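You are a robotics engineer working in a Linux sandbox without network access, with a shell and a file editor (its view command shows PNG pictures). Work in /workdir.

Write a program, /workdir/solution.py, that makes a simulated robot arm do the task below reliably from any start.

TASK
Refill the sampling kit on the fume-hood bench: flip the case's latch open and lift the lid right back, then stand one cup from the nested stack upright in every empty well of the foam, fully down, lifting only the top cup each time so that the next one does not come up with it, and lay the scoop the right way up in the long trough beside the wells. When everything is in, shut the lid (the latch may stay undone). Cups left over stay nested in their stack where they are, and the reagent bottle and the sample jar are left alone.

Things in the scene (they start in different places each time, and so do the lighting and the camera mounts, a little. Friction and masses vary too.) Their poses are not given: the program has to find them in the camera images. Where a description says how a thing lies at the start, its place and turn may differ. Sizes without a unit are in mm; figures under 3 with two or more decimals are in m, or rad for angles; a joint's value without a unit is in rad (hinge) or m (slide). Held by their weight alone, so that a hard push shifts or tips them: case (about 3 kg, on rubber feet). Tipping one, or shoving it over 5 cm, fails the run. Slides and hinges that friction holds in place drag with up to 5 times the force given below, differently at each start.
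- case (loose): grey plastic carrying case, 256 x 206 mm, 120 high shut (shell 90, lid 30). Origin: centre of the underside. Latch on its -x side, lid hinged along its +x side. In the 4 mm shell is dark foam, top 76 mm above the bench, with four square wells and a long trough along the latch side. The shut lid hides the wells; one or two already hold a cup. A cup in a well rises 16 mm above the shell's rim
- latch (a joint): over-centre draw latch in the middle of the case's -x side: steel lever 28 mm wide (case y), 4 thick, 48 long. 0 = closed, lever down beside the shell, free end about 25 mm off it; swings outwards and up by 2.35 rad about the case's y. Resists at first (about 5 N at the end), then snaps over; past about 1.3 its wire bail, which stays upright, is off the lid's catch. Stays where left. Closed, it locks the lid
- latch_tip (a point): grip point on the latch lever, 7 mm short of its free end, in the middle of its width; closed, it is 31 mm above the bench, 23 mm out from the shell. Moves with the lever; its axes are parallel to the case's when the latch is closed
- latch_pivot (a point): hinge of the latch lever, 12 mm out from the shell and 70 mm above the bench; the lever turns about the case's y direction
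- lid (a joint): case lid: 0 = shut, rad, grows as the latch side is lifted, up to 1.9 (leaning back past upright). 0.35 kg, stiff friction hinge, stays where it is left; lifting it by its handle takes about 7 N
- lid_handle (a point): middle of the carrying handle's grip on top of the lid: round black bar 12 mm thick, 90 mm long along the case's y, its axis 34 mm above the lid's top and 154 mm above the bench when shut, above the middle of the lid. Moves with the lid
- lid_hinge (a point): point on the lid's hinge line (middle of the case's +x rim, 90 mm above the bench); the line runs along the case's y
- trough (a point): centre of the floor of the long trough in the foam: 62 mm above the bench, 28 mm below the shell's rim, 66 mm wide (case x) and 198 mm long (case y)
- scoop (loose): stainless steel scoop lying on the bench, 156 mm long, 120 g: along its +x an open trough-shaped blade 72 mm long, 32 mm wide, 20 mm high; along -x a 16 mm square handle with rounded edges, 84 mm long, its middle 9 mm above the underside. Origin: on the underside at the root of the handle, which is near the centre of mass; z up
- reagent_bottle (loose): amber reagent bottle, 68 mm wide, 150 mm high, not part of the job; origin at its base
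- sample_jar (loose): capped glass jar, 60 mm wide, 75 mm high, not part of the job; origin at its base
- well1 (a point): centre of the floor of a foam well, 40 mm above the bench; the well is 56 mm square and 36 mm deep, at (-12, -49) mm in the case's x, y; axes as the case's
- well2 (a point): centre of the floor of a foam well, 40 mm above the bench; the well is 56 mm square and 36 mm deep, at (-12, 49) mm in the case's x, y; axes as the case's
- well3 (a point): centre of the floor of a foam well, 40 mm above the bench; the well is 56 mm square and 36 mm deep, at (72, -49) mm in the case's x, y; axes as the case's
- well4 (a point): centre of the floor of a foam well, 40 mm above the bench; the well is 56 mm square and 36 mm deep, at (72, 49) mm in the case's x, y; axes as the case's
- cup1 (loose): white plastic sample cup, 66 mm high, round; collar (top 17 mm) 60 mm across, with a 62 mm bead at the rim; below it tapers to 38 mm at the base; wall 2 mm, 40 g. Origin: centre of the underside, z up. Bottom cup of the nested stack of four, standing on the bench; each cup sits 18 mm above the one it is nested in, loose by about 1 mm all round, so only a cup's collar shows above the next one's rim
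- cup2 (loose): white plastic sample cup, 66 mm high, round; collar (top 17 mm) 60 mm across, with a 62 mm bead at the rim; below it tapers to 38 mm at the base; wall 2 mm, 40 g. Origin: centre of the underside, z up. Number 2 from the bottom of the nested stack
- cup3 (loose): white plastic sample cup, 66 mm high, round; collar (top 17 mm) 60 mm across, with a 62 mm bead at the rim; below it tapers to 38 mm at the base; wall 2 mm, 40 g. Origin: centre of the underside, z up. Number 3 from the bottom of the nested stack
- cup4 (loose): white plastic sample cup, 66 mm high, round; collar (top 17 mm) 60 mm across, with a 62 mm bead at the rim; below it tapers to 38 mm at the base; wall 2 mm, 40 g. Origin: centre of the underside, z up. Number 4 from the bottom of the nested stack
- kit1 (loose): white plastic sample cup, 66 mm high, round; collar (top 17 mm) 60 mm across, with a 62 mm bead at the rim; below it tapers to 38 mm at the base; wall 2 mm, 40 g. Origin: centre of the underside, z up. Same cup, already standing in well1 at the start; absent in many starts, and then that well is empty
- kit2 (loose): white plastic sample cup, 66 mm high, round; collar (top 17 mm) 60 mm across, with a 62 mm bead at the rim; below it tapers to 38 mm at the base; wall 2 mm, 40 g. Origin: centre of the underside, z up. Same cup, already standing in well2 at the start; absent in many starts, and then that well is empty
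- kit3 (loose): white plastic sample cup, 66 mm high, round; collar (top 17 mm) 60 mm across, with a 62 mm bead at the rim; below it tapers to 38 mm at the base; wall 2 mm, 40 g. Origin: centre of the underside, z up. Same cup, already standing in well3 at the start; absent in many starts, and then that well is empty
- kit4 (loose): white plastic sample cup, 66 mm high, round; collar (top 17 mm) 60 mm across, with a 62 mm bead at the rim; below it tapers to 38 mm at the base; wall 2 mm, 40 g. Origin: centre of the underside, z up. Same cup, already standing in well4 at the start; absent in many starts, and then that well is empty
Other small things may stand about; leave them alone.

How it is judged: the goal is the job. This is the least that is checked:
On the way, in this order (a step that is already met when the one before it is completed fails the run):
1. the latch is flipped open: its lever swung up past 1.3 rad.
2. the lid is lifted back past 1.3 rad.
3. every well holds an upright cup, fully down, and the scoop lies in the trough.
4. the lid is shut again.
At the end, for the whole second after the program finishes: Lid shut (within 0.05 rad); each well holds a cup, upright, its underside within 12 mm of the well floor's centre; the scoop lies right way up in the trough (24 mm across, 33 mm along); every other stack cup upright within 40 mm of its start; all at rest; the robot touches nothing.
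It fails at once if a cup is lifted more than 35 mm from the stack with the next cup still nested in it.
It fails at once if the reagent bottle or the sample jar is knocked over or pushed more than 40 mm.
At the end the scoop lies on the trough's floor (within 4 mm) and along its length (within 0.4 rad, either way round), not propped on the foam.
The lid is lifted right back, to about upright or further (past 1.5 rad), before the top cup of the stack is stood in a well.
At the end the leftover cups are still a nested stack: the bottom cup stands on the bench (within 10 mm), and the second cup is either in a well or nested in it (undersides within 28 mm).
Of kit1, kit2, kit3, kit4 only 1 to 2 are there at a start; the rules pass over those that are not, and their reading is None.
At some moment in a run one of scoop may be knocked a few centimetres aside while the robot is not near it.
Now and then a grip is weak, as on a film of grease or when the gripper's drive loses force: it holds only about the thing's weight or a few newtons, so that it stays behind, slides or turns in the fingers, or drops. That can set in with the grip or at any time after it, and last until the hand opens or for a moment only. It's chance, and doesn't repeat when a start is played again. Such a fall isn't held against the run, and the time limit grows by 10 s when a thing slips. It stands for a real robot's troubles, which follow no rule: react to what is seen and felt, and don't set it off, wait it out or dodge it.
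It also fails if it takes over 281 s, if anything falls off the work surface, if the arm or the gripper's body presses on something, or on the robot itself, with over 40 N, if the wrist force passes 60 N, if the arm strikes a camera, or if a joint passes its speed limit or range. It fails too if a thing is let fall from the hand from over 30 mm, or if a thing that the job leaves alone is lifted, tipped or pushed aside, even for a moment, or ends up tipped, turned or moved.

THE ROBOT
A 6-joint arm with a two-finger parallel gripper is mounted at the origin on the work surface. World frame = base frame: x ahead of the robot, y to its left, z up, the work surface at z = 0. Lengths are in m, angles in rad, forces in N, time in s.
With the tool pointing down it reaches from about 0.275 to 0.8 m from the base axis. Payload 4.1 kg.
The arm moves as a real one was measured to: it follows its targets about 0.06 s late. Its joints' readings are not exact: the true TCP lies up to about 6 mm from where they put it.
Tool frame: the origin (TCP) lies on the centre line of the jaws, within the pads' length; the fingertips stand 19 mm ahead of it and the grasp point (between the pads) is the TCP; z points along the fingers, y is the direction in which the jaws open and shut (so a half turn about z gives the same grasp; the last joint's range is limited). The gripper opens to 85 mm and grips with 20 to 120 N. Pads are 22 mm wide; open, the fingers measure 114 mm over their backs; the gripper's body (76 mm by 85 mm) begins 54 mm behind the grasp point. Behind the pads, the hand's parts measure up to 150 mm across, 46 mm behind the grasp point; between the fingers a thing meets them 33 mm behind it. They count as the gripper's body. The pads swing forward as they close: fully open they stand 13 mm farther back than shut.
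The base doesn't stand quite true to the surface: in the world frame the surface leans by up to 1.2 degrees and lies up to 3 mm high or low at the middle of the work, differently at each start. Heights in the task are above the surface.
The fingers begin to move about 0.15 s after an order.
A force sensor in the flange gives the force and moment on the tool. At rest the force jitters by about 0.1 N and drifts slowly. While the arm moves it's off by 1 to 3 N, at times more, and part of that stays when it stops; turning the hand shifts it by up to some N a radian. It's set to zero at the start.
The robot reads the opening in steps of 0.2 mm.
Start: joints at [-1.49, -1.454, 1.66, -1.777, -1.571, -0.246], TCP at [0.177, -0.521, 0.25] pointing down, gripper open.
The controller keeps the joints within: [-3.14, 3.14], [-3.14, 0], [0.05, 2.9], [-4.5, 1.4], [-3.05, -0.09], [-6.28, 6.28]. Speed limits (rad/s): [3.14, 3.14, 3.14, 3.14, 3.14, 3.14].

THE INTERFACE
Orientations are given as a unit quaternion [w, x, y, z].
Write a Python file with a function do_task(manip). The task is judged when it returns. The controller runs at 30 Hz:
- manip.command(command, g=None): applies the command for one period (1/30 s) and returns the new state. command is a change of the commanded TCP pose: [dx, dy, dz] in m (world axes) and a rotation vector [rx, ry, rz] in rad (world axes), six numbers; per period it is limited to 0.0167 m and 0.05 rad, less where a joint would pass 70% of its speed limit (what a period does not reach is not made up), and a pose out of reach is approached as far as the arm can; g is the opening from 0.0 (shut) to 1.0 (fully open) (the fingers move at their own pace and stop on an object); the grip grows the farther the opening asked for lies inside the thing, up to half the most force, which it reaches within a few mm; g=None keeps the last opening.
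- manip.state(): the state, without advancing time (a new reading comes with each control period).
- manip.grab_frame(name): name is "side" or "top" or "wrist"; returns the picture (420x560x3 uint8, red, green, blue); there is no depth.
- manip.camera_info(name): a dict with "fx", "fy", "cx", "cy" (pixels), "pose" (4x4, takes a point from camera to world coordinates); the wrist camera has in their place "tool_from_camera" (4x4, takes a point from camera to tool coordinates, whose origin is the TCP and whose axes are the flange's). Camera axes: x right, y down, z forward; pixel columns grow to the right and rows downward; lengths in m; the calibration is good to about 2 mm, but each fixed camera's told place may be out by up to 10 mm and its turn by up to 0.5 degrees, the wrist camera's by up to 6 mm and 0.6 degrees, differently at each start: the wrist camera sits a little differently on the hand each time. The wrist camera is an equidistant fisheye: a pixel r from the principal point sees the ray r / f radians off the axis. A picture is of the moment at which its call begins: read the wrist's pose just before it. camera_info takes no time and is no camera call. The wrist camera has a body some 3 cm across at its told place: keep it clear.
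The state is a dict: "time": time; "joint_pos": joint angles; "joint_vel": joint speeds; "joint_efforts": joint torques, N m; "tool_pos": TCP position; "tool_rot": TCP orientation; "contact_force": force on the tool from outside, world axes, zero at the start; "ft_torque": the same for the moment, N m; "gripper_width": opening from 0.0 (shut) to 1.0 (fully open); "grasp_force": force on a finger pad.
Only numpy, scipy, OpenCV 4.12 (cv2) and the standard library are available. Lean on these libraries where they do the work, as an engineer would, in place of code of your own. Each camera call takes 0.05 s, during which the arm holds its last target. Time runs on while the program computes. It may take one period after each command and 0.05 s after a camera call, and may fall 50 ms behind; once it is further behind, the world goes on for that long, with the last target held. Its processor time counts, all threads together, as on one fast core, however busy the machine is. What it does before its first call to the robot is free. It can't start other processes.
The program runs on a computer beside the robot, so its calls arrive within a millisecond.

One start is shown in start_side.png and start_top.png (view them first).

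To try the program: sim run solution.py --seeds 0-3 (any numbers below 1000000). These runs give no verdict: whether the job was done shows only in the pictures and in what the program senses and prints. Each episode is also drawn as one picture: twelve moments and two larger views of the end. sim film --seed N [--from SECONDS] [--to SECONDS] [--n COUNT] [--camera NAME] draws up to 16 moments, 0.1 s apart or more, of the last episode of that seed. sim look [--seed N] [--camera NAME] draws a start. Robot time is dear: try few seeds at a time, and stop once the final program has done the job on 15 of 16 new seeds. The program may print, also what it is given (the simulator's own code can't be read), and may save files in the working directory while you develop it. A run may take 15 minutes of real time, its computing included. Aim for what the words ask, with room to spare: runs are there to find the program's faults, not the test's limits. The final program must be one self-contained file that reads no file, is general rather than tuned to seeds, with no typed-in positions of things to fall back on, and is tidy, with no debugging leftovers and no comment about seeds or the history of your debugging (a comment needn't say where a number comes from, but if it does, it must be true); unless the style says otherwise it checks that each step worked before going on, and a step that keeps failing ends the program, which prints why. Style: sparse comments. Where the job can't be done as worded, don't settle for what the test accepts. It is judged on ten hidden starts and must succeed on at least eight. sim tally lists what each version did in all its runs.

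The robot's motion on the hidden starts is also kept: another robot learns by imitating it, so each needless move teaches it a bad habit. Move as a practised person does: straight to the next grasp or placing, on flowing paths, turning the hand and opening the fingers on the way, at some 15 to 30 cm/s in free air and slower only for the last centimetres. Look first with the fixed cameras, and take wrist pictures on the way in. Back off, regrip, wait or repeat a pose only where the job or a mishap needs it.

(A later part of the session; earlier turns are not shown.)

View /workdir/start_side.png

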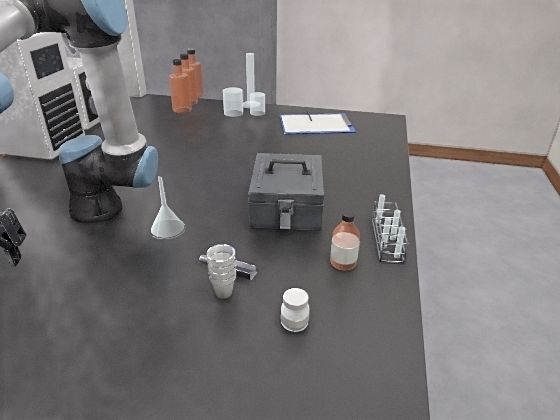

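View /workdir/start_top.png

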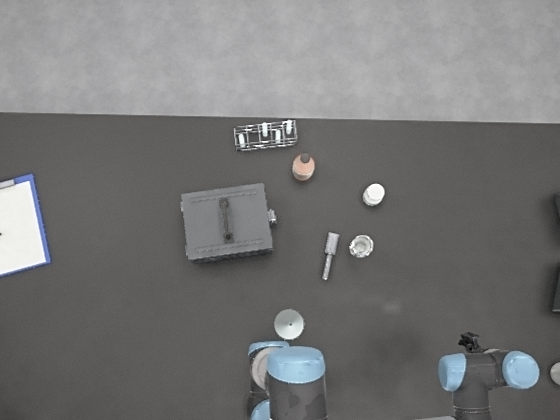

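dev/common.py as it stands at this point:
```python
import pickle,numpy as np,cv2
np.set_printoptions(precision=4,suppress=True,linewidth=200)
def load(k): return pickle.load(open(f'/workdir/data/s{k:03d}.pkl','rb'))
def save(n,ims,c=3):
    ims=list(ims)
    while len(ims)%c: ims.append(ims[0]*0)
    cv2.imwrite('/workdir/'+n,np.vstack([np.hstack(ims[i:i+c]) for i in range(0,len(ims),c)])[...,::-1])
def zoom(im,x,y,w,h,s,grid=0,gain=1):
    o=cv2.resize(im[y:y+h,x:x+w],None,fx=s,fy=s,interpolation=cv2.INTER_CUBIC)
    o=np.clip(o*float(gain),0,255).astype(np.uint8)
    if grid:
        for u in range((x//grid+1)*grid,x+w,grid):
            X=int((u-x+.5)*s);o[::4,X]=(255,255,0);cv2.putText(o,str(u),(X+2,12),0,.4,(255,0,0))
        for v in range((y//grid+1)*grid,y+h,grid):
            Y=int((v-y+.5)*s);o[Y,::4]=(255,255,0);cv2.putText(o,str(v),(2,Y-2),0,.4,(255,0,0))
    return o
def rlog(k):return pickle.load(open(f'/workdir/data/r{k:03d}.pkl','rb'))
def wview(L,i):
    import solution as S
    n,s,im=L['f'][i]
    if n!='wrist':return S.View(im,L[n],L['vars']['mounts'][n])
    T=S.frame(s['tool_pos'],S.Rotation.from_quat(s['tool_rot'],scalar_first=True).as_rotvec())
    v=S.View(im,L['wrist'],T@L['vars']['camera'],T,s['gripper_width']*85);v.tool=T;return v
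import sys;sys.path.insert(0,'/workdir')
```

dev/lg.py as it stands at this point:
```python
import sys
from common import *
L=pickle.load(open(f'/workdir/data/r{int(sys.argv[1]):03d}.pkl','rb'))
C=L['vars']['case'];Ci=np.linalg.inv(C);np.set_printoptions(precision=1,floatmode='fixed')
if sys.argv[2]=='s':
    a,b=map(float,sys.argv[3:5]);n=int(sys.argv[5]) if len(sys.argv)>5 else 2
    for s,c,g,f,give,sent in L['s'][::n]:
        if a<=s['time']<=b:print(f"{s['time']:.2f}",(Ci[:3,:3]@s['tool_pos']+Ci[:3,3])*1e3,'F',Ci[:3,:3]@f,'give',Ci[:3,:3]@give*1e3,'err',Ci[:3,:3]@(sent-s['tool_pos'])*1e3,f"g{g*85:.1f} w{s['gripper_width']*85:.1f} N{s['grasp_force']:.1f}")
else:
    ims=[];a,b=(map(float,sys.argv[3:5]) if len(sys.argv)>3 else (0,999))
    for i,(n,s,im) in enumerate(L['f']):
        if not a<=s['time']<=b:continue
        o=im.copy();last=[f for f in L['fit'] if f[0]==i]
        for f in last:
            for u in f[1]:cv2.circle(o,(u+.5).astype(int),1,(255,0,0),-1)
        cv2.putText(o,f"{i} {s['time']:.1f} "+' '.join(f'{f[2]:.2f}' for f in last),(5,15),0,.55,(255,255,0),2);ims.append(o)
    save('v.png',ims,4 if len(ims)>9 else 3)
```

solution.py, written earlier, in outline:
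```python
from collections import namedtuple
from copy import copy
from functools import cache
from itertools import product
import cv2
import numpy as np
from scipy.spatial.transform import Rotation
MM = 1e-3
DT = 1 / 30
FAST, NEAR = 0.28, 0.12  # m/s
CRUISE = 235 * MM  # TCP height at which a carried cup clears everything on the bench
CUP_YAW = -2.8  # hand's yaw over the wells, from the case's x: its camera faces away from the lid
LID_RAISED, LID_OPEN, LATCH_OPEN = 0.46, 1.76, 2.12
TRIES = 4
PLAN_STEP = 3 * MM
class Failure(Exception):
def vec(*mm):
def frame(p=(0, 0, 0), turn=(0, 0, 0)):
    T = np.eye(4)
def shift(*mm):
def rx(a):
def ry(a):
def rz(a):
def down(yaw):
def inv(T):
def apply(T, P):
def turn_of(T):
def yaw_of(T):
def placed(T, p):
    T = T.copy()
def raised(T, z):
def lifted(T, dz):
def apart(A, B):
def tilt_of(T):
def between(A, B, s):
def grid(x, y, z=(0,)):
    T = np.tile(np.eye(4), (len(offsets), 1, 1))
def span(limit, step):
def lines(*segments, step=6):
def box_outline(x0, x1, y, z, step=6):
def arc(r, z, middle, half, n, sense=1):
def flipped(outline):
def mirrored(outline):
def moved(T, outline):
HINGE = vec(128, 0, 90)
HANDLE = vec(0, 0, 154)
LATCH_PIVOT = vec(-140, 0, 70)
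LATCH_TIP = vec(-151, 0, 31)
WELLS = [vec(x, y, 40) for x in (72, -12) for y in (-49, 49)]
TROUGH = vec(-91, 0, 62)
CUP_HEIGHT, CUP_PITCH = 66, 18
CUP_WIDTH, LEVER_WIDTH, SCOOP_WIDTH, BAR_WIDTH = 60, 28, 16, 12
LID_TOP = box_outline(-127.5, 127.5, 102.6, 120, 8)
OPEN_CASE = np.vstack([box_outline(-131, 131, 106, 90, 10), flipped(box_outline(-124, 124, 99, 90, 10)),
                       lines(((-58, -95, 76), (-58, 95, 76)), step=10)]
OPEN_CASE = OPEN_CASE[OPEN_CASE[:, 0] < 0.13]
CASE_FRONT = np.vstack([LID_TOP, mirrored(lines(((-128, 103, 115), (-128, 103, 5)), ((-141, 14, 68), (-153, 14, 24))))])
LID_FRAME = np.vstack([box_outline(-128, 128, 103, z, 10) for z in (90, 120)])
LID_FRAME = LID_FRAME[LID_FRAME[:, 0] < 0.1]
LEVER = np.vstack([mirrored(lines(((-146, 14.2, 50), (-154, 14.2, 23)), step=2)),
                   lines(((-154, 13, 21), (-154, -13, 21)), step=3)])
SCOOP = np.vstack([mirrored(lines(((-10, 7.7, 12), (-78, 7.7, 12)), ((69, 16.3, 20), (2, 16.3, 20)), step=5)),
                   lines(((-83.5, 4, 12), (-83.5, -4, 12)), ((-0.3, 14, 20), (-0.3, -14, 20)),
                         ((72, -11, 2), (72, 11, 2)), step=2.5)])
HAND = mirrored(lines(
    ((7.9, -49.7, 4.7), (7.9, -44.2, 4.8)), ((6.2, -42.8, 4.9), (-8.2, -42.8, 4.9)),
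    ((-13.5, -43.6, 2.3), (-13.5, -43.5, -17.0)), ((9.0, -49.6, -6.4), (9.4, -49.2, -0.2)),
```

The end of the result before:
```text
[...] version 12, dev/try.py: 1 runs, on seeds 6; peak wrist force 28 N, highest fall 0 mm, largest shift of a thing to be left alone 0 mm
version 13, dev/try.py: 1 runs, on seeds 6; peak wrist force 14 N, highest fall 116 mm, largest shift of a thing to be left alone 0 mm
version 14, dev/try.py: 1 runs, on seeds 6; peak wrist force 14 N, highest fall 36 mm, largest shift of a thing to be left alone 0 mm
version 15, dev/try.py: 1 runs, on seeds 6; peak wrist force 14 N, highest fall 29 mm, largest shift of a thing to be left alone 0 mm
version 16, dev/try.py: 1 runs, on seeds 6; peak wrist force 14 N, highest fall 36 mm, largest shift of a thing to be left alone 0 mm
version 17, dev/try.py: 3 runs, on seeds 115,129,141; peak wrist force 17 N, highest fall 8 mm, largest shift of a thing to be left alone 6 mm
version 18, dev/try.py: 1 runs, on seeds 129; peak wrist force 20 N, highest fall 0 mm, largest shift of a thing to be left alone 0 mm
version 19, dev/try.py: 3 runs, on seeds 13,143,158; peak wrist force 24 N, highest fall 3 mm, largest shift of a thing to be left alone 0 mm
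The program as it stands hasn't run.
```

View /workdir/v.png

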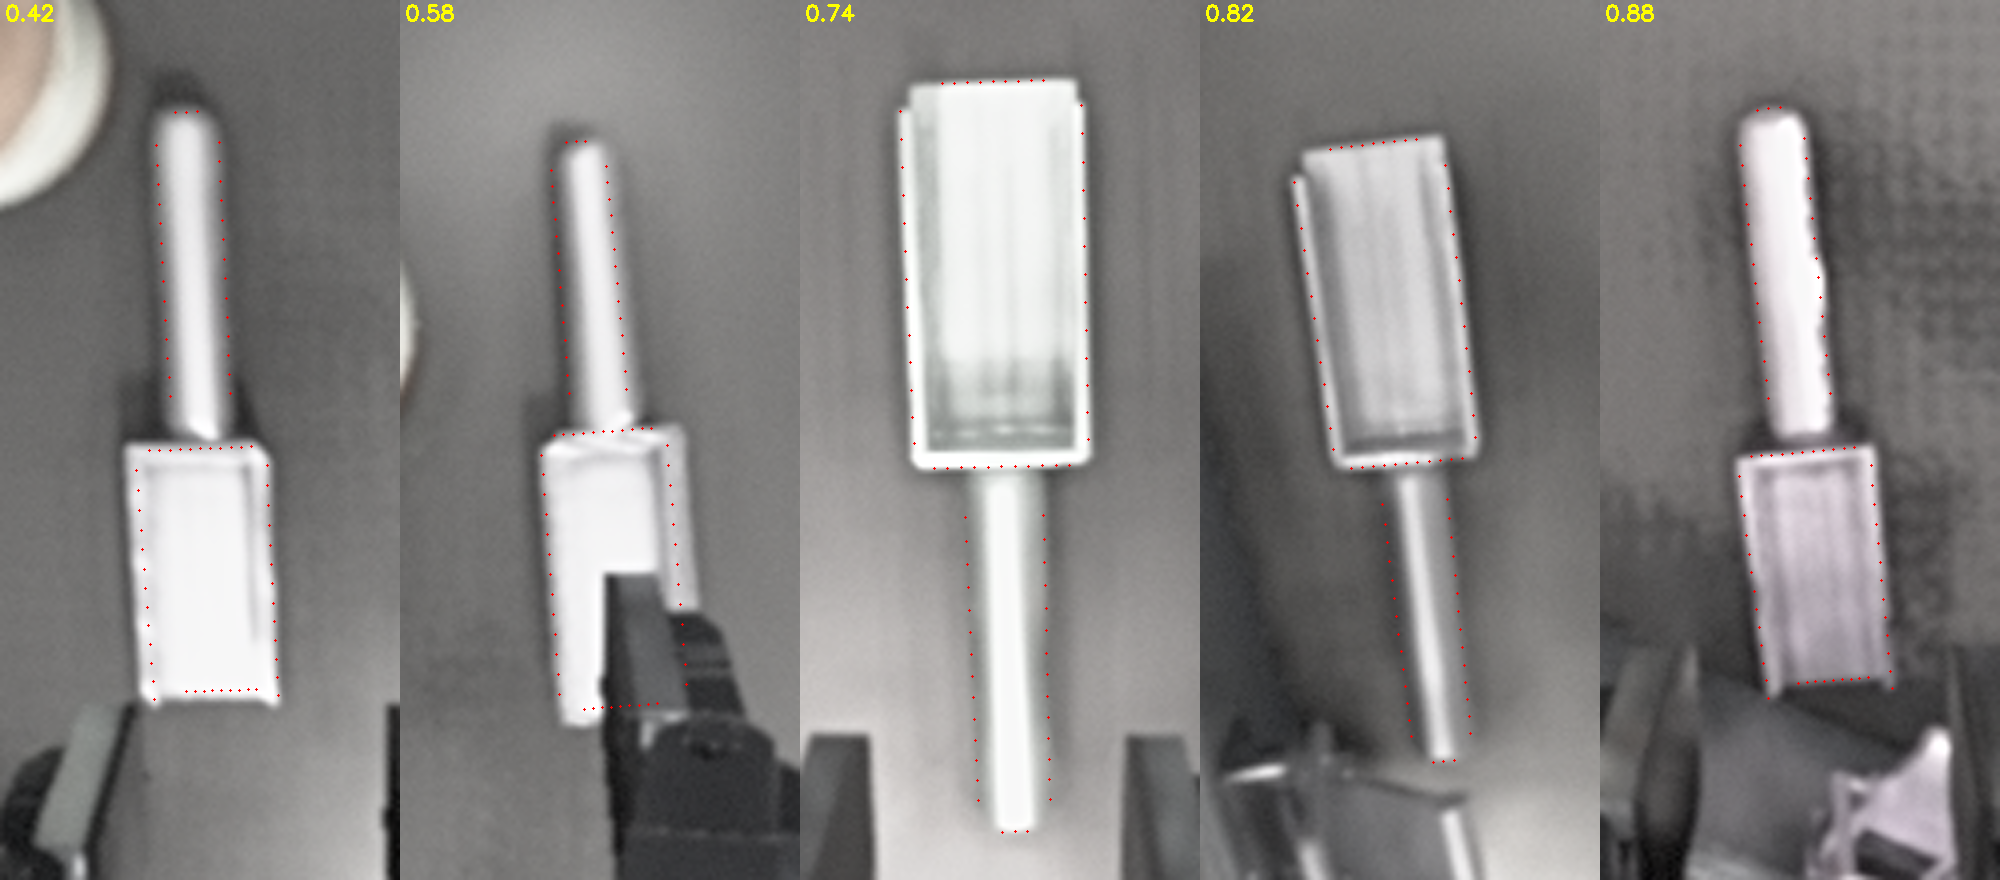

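```bash
cd /workdir/dev; cat > t27.py <<'E'
from common import *
from solution import *
np.set_printoptions(precision=1,floatmode='fixed')
for k in (2,3,4,5,6,7,8,9,15,16,18,19,20,21,22):
    L=rlog(k);V=L['vars'];C=V['case'];Ci=inv(C)
    sf=[f for f in L['fit'] if len(f[1])==len(SCOOP)]
    ids=sorted({f[0] for f in sf if abs(apply(Ci,f[3][:3,3])[2])<.02})
    T=max([f for f in sf if f[0]==ids[-1]],key=lambda f:f[2])[3]
    vs=[wview(L,i) for i in ids[-2:]]
    r=[fit(v,SCOOP,T,(5,5,8,5,5,50),(4,3,2,2)) for v in (vs[:1],vs[1:],vs)]
    print(k,'tilt',C[:2,2]*1e3,'z0',round(C[2,3]*1e3,1),'stack',apply(Ci,V['stack'])*1e3,'scoop',apply(Ci,T[:3,3])[:2]*1e3,[(round(apply(Ci,t[:3,3])[2]*1e3,1),round(float(s),2)) for t,s in r].__repr__().replace('np.float64',''))
E
python3 t27.py; python3 lg.py 18 f 44 60; cp ../v.png ../v1.png; python3 lg.py 18 s 45.7 50 3 | cut -c1-55
```

View /workdir/pics/film_104_141.png

View /workdir/v1.png

```text
2 tilt [ -1.6 -10.8] z0 7.2 stack [-644.5   -3.2    0.4] scoop [-345.7  -27.8] [((2.2), 0.74), ((2.2), 0.81), ((1.3), 0.8)]
3 tilt [-20.8  -7.0] z0 -0.2 stack [-328.4  166.9    0.2] scoop [-225.0  -50.6] [((1.8), 0.92), ((1.8), 0.84), ((1.8), 0.86)]
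4 tilt [9.2 3.4] z0 3.6 stack [-480.9  -64.3    0.2] scoop [-328.2   29.1] [((3.4), 0.99), ((2.3), 0.95), ((2.2), 0.93)]
5 tilt [ -3.3 -14.4] z0 1.1 stack [-367.1   77.4    1.2] scoop [-233.6  -47.2] [((4.3), 0.97), ((2.7), 0.89), ((1.5), 0.89)]
6 tilt [ 9.7 -2.2] z0 2.9 stack [-543.5  -68.8    1.7] scoop [-343.7  -52.8] [((-1.2), 0.76), ((0.8), 0.95), ((1.8), 0.85)]
7 tilt [ -1.8 -15.3] z0 1.3 stack [-367.1   77.3    1.6] scoop [-233.3  -47.3] [((1.2), 0.86), ((3.3), 0.89), ((2.0), 0.88)]
8 tilt [7.6 6.4] z0 0.5 stack [-283.0   38.4    2.0] scoop [-189.1  -56.4] [((4.2), 0.88), ((2.8), 0.88), ((2.7), 0.71)]
9 tilt [ -2.7 -16.5] z0 2.1 stack [-366.8  218.1    1.8] scoop [-258.5  -90.5] [((2.7), 0.95), ((3.1), 0.94), ((3.1), 0.86)]
15 tilt [13.4 -4.9] z0 4.2 stack [-335.0  183.7    2.0] scoop [-231.9  -84.4] [((0.7), 0.98), ((3.9), 0.95), ((2.0), 0.94)]
16 tilt [ 7.0 -1.0] z0 -0.1 stack [-368.7  -20.6    3.9] scoop [-208.4   43.7] [((4.7), 0.91), ((4.2), 0.8), ((3.8), 0.81)]
18 tilt [ 2.9 -5.4] z0 6.2 stack [-622.9   -1.2    1.1] scoop [-395.5 -203.5] [((3.3), 0.84), ((3.8), 0.88), ((0.2), 0.8)]
19 tilt [-15.0  -5.1] z0 5.7 stack [-422.8   52.3   -1.1] scoop [-311.0  139.3] [((4.5), 0.96), ((3.6), 0.95), ((-0.1), 0.92)]
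20 tilt [ 9.4 -7.3] z0 3.4 stack [-476.5 -184.2    1.4] scoop [-344.9   53.1] [((6.6), 0.78), ((3.6), 0.75), ((4.2), 0.74)]
21 tilt [ -4.8 -21.7] z0 3.1 stack [-726.7    8.0    4.5] scoop [-443.9 -169.1] [((6.6), 0.46), ((6.3), 0.51), ((16.5), 0.6)]
22 tilt [ 3.9 10.2] z0 0.5 stack [-269.8   39.8    0.8] scoop [-176.6  -54.8] [((2.7), 0.79), ((1.0), 0.69), ((0.9), 0.7)]
45.76 [-445.1 -180.1  203.1] F [-1.5  0.5 -0.5] give [ 
45.86 [-456.6 -187.8  198.3] F [-0.6  1.8  1.5] give [ 
45.96 [-462.9 -198.3  189.4] F [-0.2  1.2 -0.4] give [ 
46.06 [-466.5 -215.0  184.6] F [-0.8 -0.1  0.1] give [ 
46.16 [-470.2 -229.4  176.6] F [-1.6 -2.0  1.4] give [ 
46.26 [-471.3 -234.0  159.0] F [-1.7 -1.7  0.6] give [ 
46.36 [-470.9 -234.2  137.8] F [-1.0 -0.5  0.3] give [ 
46.51 [-470.8 -234.5  117.1] F [-0.6  0.1  4.0] give [ 
46.61 [-470.0 -233.8   96.1] F [-0.9 -0.6 -0.3] give [ 
46.71 [-467.7 -232.7   77.4] F [-0.8  1.3 -1.5] give [ 
46.81 [-464.4 -231.3   62.0] F [ 0.8  0.2 -1.1] give [ 
46.91 [-461.5 -230.1   49.3] F [-0.2  0.0 -1.4] give [ 
47.01 [-459.1 -229.2   39.3] F [-0.5  0.4 -1.6] give [ 
47.11 [-457.4 -228.5   32.4] F [-0.4  0.1 -2.2] give [ 
47.21 [-456.4 -228.1   28.1] F [ 0.0  0.4 -2.1] give [ 
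47.31 [-455.7 -227.8   25.3] F [ 0.1  0.4 -2.3] give [ 
47.41 [-455.5 -227.7   24.4] F [ 0.0  0.3 -1.6] give [ 
47.51 [-455.5 -227.8   24.4] F [-0.4  0.1 -1.8] give [ 
47.61 [-455.6 -227.8   24.4] F [-0.3  0.3 -1.8] give [ 
47.71 [-455.5 -227.8   24.5] F [ 0.1  0.5 -0.8] give [ 
47.81 [-455.5 -227.8   24.5] F [-0.3  0.5 -0.9] give [ 
47.91 [-455.5 -227.7   25.2] F [-0.3  0.4 -2.5] give [ 
48.01 [-455.5 -227.6   28.9] F [-0.2  0.6 -3.2] give [ 
48.11 [-455.6 -227.7   35.6] F [ 0.6  0.5 -3.2] give [ 
48.21 [-455.6 -227.6   43.3] F [-0.1  0.4 -2.4] give [ 
48.31 [-455.9 -225.4   50.3] F [ 0.1 -0.1 -2.5] give [ 
48.41 [-456.6 -219.1   54.0] F [-0.1 -0.9 -2.6] give [ 
48.51 [-457.4 -211.6   56.6] F [-0.0 -0.2 -2.6] give [ 
48.61 [-457.8 -208.1   63.4] F [-0.0  1.0 -2.5] give [ 
48.71 [-457.7 -207.6   76.6] F [-0.1  1.2 -4.3] give [ 
48.81 [-457.6 -207.6   97.7] F [ 0.5  0.8 -3.5] give [ 
48.91 [-457.5 -207.6  124.1] F [ 0.4 -0.8 -4.4] give [ 
49.01 [-457.4 -207.6  151.2] F [ 0.2  0.2 -3.0] give [ 
49.11 [-456.1 -207.0  176.9] F [-1.3 -0.6 -3.2] give [ 
49.21 [-447.2 -203.4  194.4] F [-2.0 -0.7 -0.5] give [ 
49.31 [-426.9 -195.1  199.9] F [-1.4  0.0 -1.8] give [ 
49.41 [-401.3 -184.7  200.0] F [ 0.4  0.2 -1.6] give [ 
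49.51 [-375.5 -174.2  199.9] F [-0.2 -0.1 -2.4] give [ 
49.61 [-349.9 -163.9  199.9] F [-0.2  1.3 -3.1] give [ 
49.71 [-324.3 -153.4  199.9] F [ 0.8  1.3 -2.7] give [ 
49.81 [-298.7 -143.0  199.9] F [ 0.6  0.3 -1.5] give [ 
49.91 [-273.1 -132.6  199.9] F [ 0.1  0.1 -1.7] give [
```

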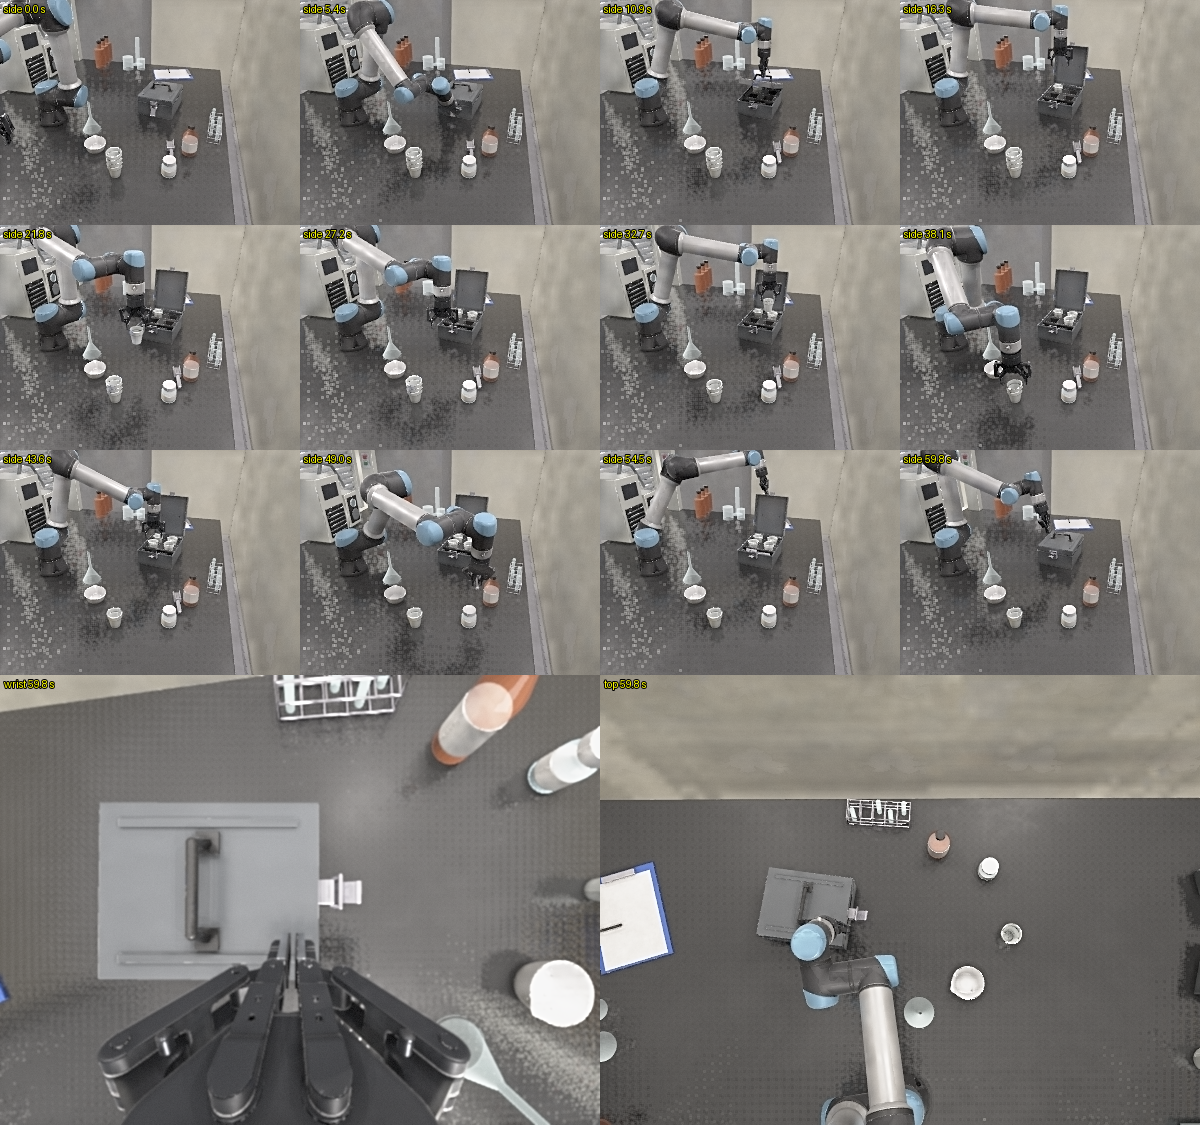

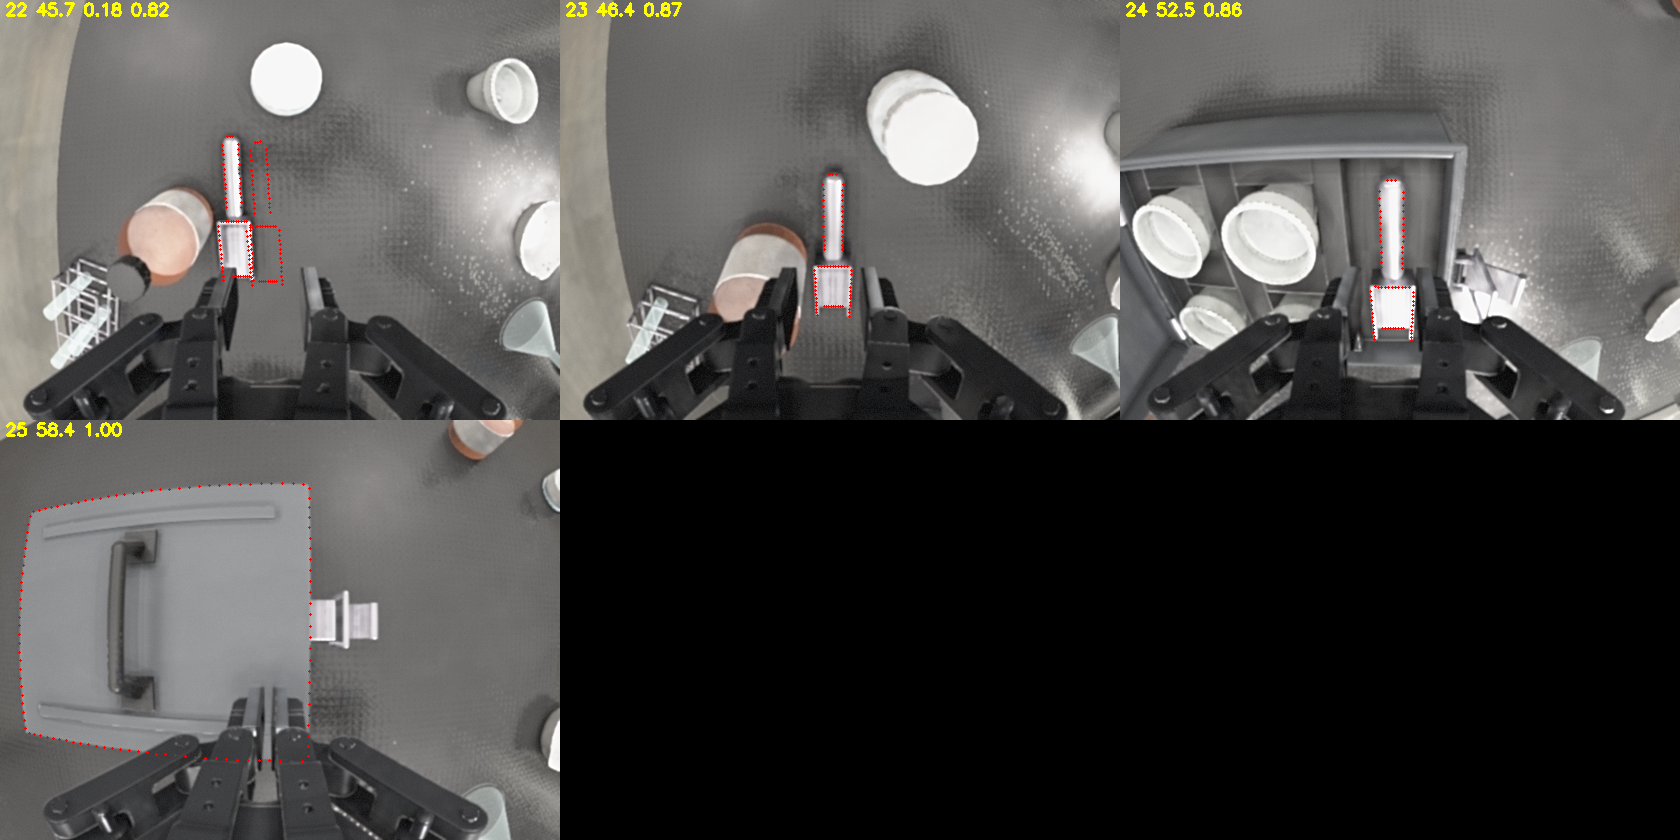

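```bash
cd /workdir/dev; cat > t28.py <<'E'
from common import *
ims=[]
for k,p in ((16,'102_115'),(17,'103_129'),(18,'104_141')):
    a=[f[2] for f in rlog(k)['f'] if f[0]=='top'][0]
    b=cv2.resize(cv2.imread(f'/workdir/pics/film_{p}.png')[-450:,600:,::-1],(560,420),interpolation=cv2.INTER_CUBIC)
    g=[cv2.cvtColor(np.ascontiguousarray(x),cv2.COLOR_RGB2GRAY) for x in (a,b)]
    ims.append(zoom(np.dstack([g[0],g[1],g[1]]),220,100,220,230,3))
save('v.png',ims)
E
python3 t28.py
```

View /workdir/v.png

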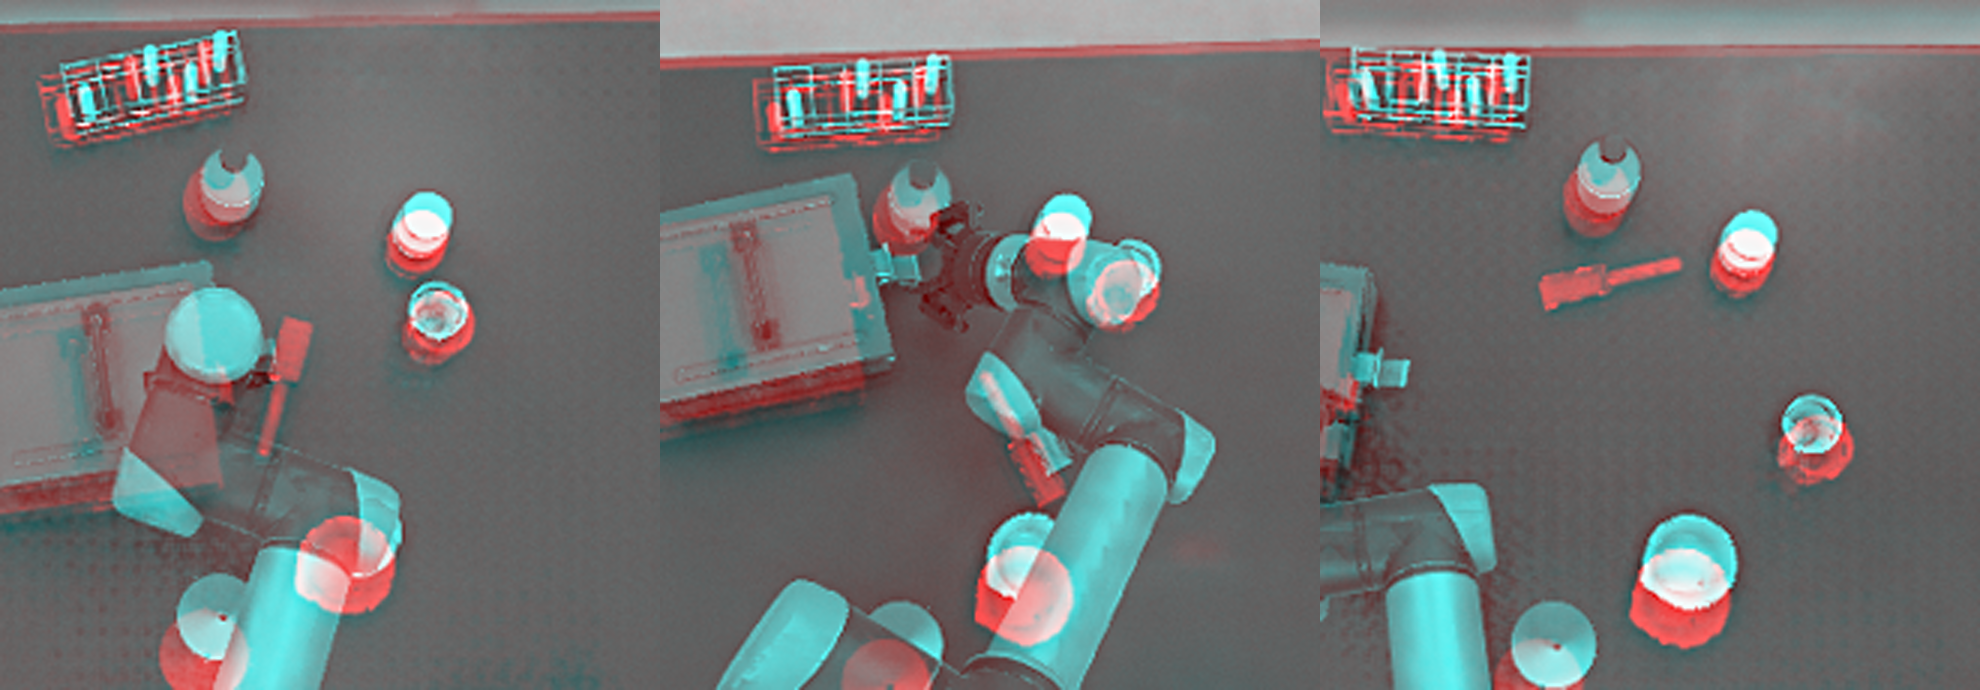

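```bash
cd /workdir/dev; cat > reg.py <<'E'
from common import *
def reg(a,p):
    b=cv2.imread(p)[-450:,600:,::-1]
    g=[cv2.cvtColor(np.ascontiguousarray(x),cv2.COLOR_RGB2GRAY) for x in (a,b)]
    s=cv2.SIFT_create(contrastThreshold=.02);(ka,da),(kb,db)=[s.detectAndCompute(x,None) for x in g]
    m=[x for x,y in cv2.BFMatcher().knnMatch(db,da,2) if x.distance<.8*y.distance]
    M,inl=cv2.estimateAffinePartial2D(np.float32([kb[x.queryIdx].pt for x in m]),np.float32([ka[x.trainIdx].pt for x in m]),ransacReprojThreshold=.7)
    print(M.ravel(),inl.sum());h=cv2.warpAffine(g[1],M,(560,420),flags=cv2.INTER_CUBIC)
    return np.dstack([g[0],h,h])
if __name__=='__main__':
  save('v.png',[zoom(reg([f[2] for f in rlog(k)['f'] if f[0]=='top'][0],f'/workdir/pics/film_{p}.png'),220,100,220,230,3) for k,p in ((16,'102_115'),(17,'103_129'),(18,'104_141'))])
E
python3 reg.py
```

View /workdir/v.png

```text
[  0.982    0.0047 -20.9318  -0.0047   0.982   -1.2857] 13
[  1.0052  -0.0339 -23.039    0.0339   1.0052 -16.095 ] 12
[  0.9773   0.0001 -19.0635  -0.0001   0.9773  -1.6385] 16
```

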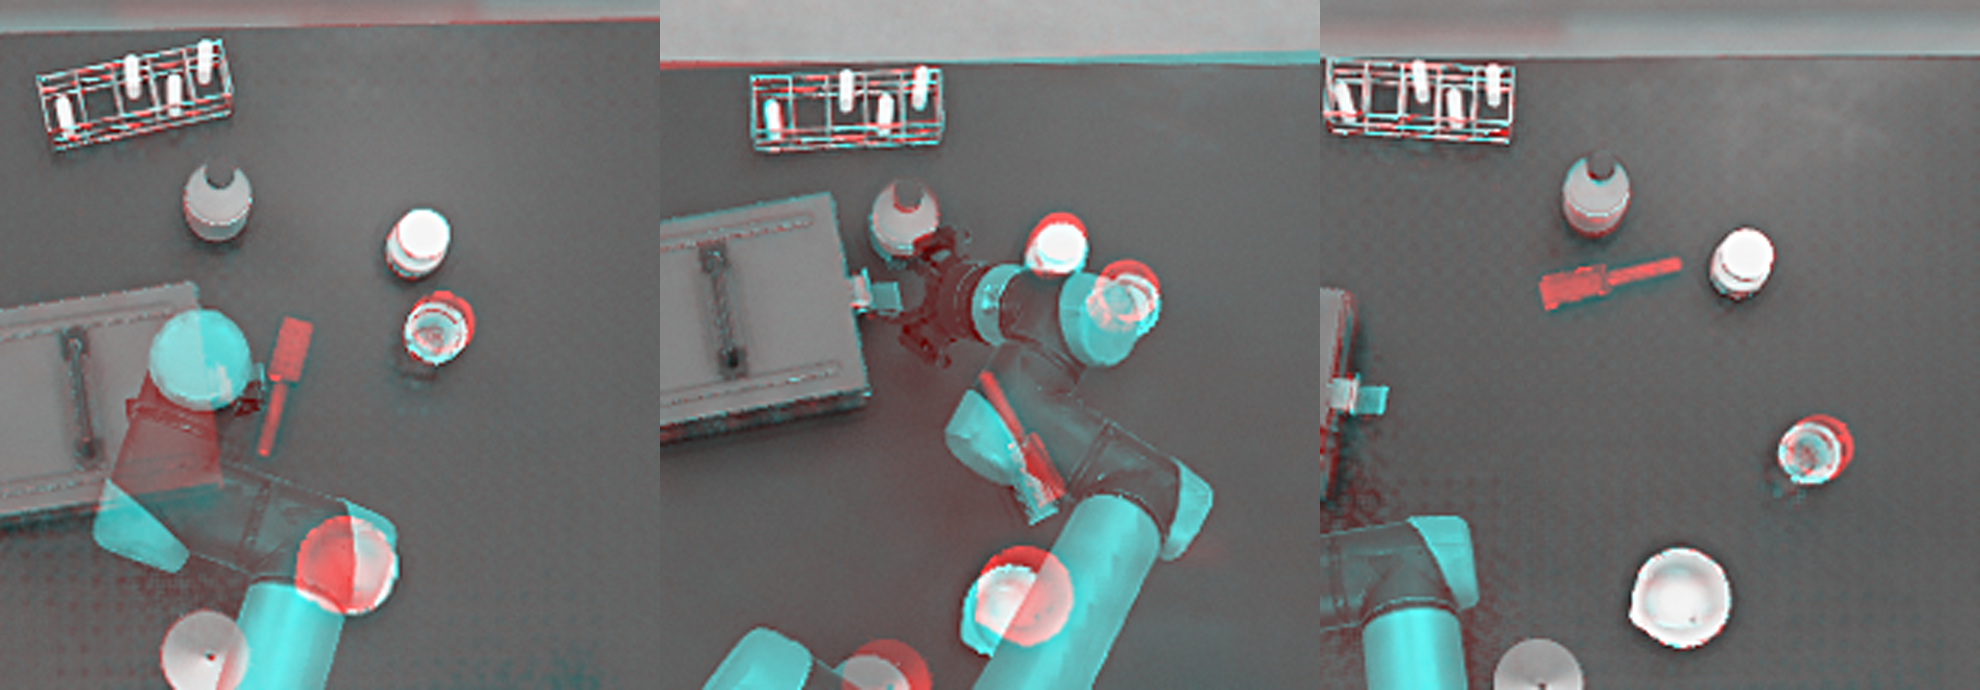

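```bash
cd /workdir/dev; cat > t29.py <<'E'
from common import *
from solution import *
import solution as S
np.set_printoptions(precision=1,floatmode='fixed')
S.print=lambda *a:0
class M:
    def __init__(s,L):s.L=L
    def state(s):return s.L['f'][0][1]
    def camera_info(s,n):return s.L[n]
    def grab_frame(s,n):return [f[2] for f in s.L['f'] if f[0]==n][0]
def things(L):
    j=Job(M(L));j.calibrate_wrist();j.survey();coarse=j.case
    j.case=[f[3] for f in L['fit'] if f[0]==4][0];off=(j.case-coarse)[:3,3]
    j.things=[c._replace(base=j.bench(c.base+off)) for c in j.things];j.stack=j.bench(j.stack+off);return j
def tool(s):return frame(s['tool_pos'],Rotation.from_quat(s['tool_rot'],scalar_first=True).as_rotvec())
if __name__=='__main__':
    L=rlog(18);j=things(L);print(j.things);ims=[]
    for i in (22,23,25):
        v=wview(L,i);o=v.rgb.copy()
        for c in j.things:
            for z in (0,c.height*1e3):
                for u in v.project(apply(frame(c.base),arc(c.radius*1e3,z,0,3,24)[:,:3])):cv2.circle(o,(u+.5).astype(int),1,(0,255,0),-1)
        ims.append(zoom(o,60,0,400,400,2) if i<25 else zoom(o,160,0,400,400,2))
    save('v.png',ims)
    for e in L['s'][::3]:
        s=e[0]
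        if 45.5<s['time']<49.6:print(round(s['time'],1),[round(clearance([tool(s)],round(s['gripper_width']*85),[c])*1e3) for c in j.things])
    for k in (2,3,4,5,6,8,9,15,16,18,19,20,21,22):
        L=rlog(k);j=things(L);C=j.case
        st=[f[3] for f in L['fit'] if len(f[1])==76][1]
        print(k,'stack err',(st[:3,3]-.12*C[:3,2]-j.stack)*1e3,j.stack*1e3,C[:2,3]*1e3)
E
python3 t29.py
```

View /workdir/v.png

```text
[Can(base=array([ 0.8, -0.1,  0.0]), radius=0.034, height=0.105), Can(base=array([ 0.8, -0.1,  0.0]), radius=0.026000000000000002, height=0.122), Can(base=array([ 0.8, -0.1,  0.0]), radius=0.016, height=0.15), Can(base=array([ 0.3, -0.2,  0.0]), radius=np.float32(0.04940227), height=0.078), Can(base=array([ 0.2, -0.0,  0.0]), radius=np.float32(0.044645905), height=0.16), Can(base=array([ 0.1, -0.5, -0.0]), radius=np.float32(0.038630906), height=0.078), Can(base=array([ 0.7, -0.3,  0.0]), radius=np.float32(0.030488165), height=0.078)]
45.5 [88, 77, 61, 1000, 1000, 1000, 157]
45.6 [87, 75, 57, 1000, 1000, 1000, 139]
45.8 [85, 73, 58, 1000, 1000, 1000, 121]
45.9 [82, 71, 59, 1000, 1000, 1000, 111]
46.0 [74, 64, 54, 1000, 1000, 1000, 99]
46.1 [69, 59, 50, 1000, 1000, 1000, 93]
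46.2 [64, 54, 49, 1000, 1000, 1000, 84]
46.3 [49, 44, 49, 1000, 1000, 1000, 68]
46.4 [35, 38, 48, 1000, 1000, 1000, 50]
46.5 [30, 38, 48, 1000, 1000, 1000, 36]
46.6 [29, 37, 46, 1000, 1000, 1000, 30]
46.7 [26, 34, 43, 1000, 1000, 1000, 24]
46.8 [23, 30, 40, 1000, 1000, 1000, 14]
46.9 [20, 26, 36, 1000, 1000, 1000, 13]
47.0 [16, 24, 34, 1000, 1000, 1000, 12]
47.1 [14, 22, 32, 1000, 1000, 1000, 11]
47.2 [13, 21, 31, 1000, 1000, 1000, 10]
47.3 [13, 21, 31, 1000, 1000, 1000, 11]
47.4 [13, 21, 31, 1000, 1000, 1000, 11]
47.5 [13, 21, 31, 1000, 1000, 1000, 11]
47.6 [13, 21, 31, 1000, 1000, 1000, 12]
47.7 [13, 21, 31, 1000, 1000, 1000, 12]
47.8 [13, 21, 31, 1000, 1000, 1000, 12]
47.9 [13, 21, 31, 1000, 1000, 1000, 12]
48.0 [13, 21, 31, 1000, 1000, 1000, 12]
48.1 [13, 21, 31, 1000, 1000, 1000, 14]
48.2 [13, 21, 31, 1000, 1000, 1000, 18]
48.3 [15, 21, 31, 1000, 1000, 1000, 19]
48.4 [18, 23, 33, 1000, 1000, 1000, 21]
48.5 [18, 26, 36, 1000, 1000, 1000, 23]
48.6 [19, 27, 37, 1000, 1000, 1000, 25]
48.7 [19, 27, 37, 1000, 1000, 1000, 29]
48.8 [25, 27, 37, 1000, 1000, 1000, 42]
48.9 [26, 33, 37, 1000, 1000, 1000, 50]
49.0 [40, 37, 43, 1000, 1000, 1000, 69]
49.1 [62, 52, 45, 1000, 1000, 1000, 90]
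49.2 [76, 64, 48, 1000, 1000, 1000, 110]
49.3 [76, 63, 45, 1000, 1000, 1000, 125]
49.4 [75, 60, 42, 1000, 1000, 1000, 142]
49.5 [77, 64, 49, 1000, 1000, 1000, 1000]
2 stack err [10.5 -6.0  2.6] [ 453.4 -355.7   -1.6] [571.7 270.4]
3 stack err [3.8 0.9 3.5] [ 409.8 -153.5   -7.8] [563.7 182.3]
4 stack err [ 6.1 -0.8  2.3] [ 502.7 -228.1    3.6] [516.7 255.0]
5 stack err [ 4.0 -1.9  4.0] [ 452.3 -297.2   -6.2] [584.5  53.4]
6 stack err [ 8.3 -1.3  3.8] [ 581.5 -276.4   -1.9] [415.2 240.4]
8 stack err [3.5 1.2 4.0] [ 505.0 -195.0    2.0] [532.4  80.8]
9 stack err [ 6.9 -3.8  2.7] [ 376.6 -223.0   -4.8] [625.6 123.8]
15 stack err [ 3.2 -3.1  3.1] [ 358.3 -224.1    4.4] [557.2 101.9]
16 stack err [2.4 2.8 2.9] [ 578.9 -290.2   -0.5] [507.8  74.0]
18 stack err [10.2 -1.1  2.2] [ 481.2 -321.7    1.4] [559.4 286.8]
19 stack err [2.4 4.2 0.7] [ 645.9 -305.3    2.7] [633.2 109.5]
20 stack err [10.6  4.1  2.7] [ 670.2 -179.9   -2.1] [532.6 310.8]
21 stack err [10.1 -2.9  6.8] [ 456.3 -431.9  -13.7] [409.9 291.9]
22 stack err [3.7 2.2 3.1] [ 505.4 -196.9    3.3] [532.8  78.9]
```

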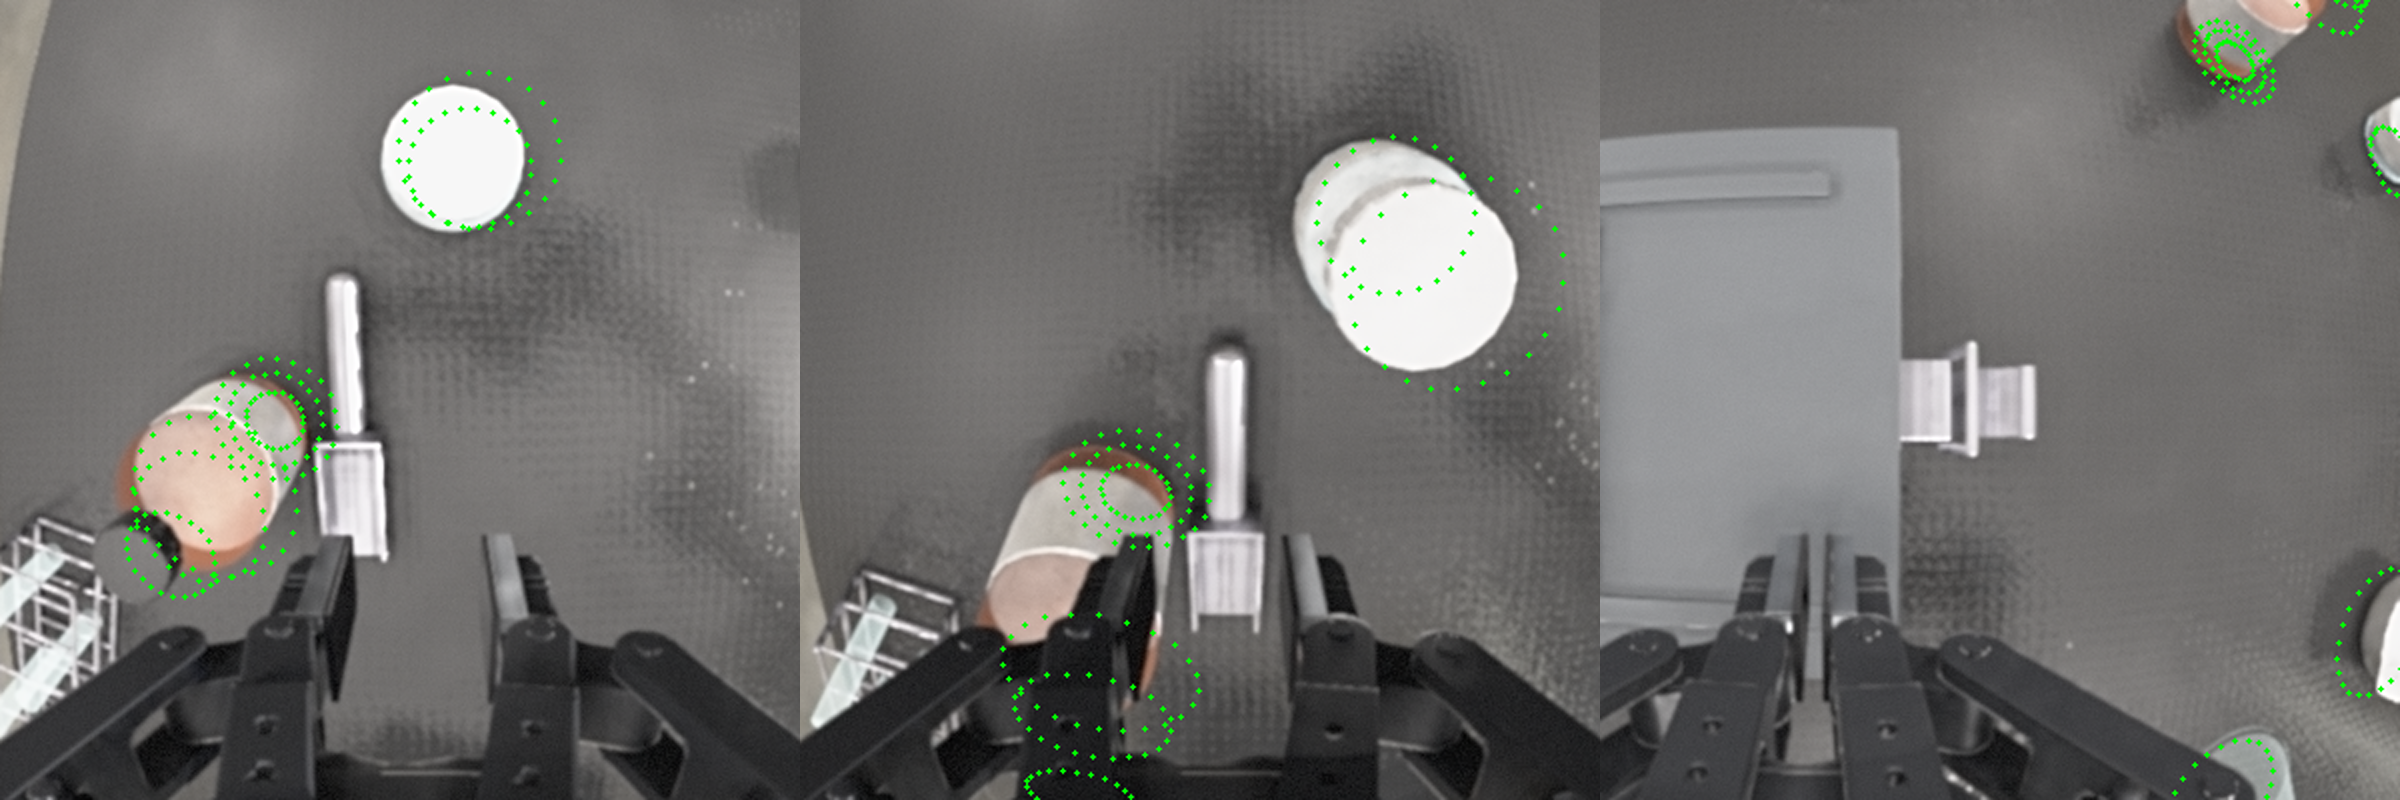

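```bash
cd /workdir/dev; cat > t30.py <<'E'
from common import *
from solution import *
for k in (2,3,4,5,6,7,8,9,15,16,18,19,20,21,22):
    L=rlog(k);o=[]
    for f in L['fit']:
        if len(f[1])==len(SCOOP):
            v=wview(L,f[0]);o.append(f"{f[0]}:{f[2]:.2f}/{v.scores(SCOOP,f[3][None],0)[0]:.0f}")
    print(k,*o)
for k in (2,3,4,5,6,7,8,9,15,16,18,19,20,21,22):
    L=rlog(k);print(k,'rim',[round(float(f[2]),2) for f in L['fit'] if len(f[1])==76][:12],'open',[round(float(f[2]),2) for f in L['fit'] if len(f[1])==len(OPEN_CASE)],'hand',round(L['fit'][0][2],2))
E
python3 t30.py
```

```text
2 22:0.78/25 22:0.74/25 23:0.80/25
3 18:0.92/25 18:0.92/25 19:0.86/25
4 18:0.99/24 18:0.93/24 19:0.94/24
5 18:0.87/25 18:0.87/25 19:0.92/25
6 22:0.05/3 22:0.74/23 23:0.96/25
7 18:0.86/25 18:0.65/19 19:0.85/25 20:0.97/25
8 23:0.87/18 23:0.91/18 24:0.88/16 25:0.77/20
9 27:0.12/3 27:0.97/25 28:0.95/25 29:0.83/24
15 28:0.27/6 28:0.88/25 29:0.96/25 30:1.00/25 30:1.00/25 31:0.97/25 32:0.89/25
16 22:0.30/8 22:0.81/25 23:0.75/24 24:0.95/23
18 22:0.18/5 22:0.82/25 23:0.87/25 24:0.86/25
19 21:0.22/6 21:0.97/25 22:0.97/25 23:0.95/25
20 18:0.75/25 18:0.79/25 19:0.74/21 20:0.84/18
21 19:0.58/19 19:0.51/14 21:0.31/24 21:0.42/24 23:0.36/23 23:0.32/22 25:0.36/24 25:0.28/22 27:0.32/24 27:0.27/22
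22 26:0.82/22 26:0.79/22 27:0.71/17 28:0.81/21
2 rim [0.96, 0.96, 0.89, 0.91, 0.86, 0.89, 0.82, 0.91, 0.92, 0.94, 0.85, 0.78] open [0.82] hand 0.99
3 rim [0.95, 0.92, 0.95, 0.94, 0.83, 0.88, 0.82, 0.77] open [0.78] hand 0.98
4 rim [0.96, 0.96, 0.91, 0.89, 0.88, 0.92, 0.93, 0.94] open [0.72] hand 0.98
5 rim [0.89, 0.89, 0.93, 0.9, 0.84, 0.87, 0.88, 0.88] open [0.73] hand 1.0
6 rim [0.84, 0.91, 1.0, 0.92, 0.86, 0.92, 0.9, 0.92, 0.88, 0.92, 0.91, 0.85] open [0.71] hand 1.0
7 rim [0.91, 0.83, 0.88, 0.92, 0.8, 0.84, 0.82, 0.92] open [0.73] hand 1.0
8 rim [0.95, 0.87, 0.78, 0.8, 0.92, 0.84, 0.72, 0.82, 0.87, 0.89, 0.68, 0.86] open [0.82] hand 0.99
9 rim [0.99, 0.96, 0.88, 0.87, 0.88, 0.89, 0.92, 0.91, 0.9, 0.85, 0.89, 0.91] open [0.83] hand 0.99
15 rim [0.88, 0.88, 0.47, 0.89, 0.85, 0.84, 0.89, 0.91, 0.92, 0.91, 0.88, 0.86] open [0.79] hand 0.98
16 rim [0.97, 0.96, 0.92, 0.9, 0.92, 0.89, 0.9, 0.92, 0.92, 0.91, 0.75, 0.92] open [0.79] hand 0.99
18 rim [0.96, 0.93, 0.9, 0.9, 0.84, 0.9, 0.84, 0.94, 0.82, 0.86, 0.83, 0.89] open [0.83] hand 0.98
19 rim [0.95, 0.96, 0.81, 0.94, 0.91, 0.95, 0.8, 0.94] open [0.79] hand 0.99
20 rim [0.92, 0.92, 0.82, 0.85, 0.87, 0.91, 0.75, 0.82] open [0.78] hand 1.0
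21 rim [0.59, 0.74, 0.88, 0.9, 0.59, 0.72, 0.85, 0.92] open [0.6] hand 0.99
22 rim [0.88, 0.83, 0.79, 0.79, 0.88, 0.84, 0.93, 0.94, 0.75, 0.86, 0.87, 0.91] open [0.84] hand 0.99
```

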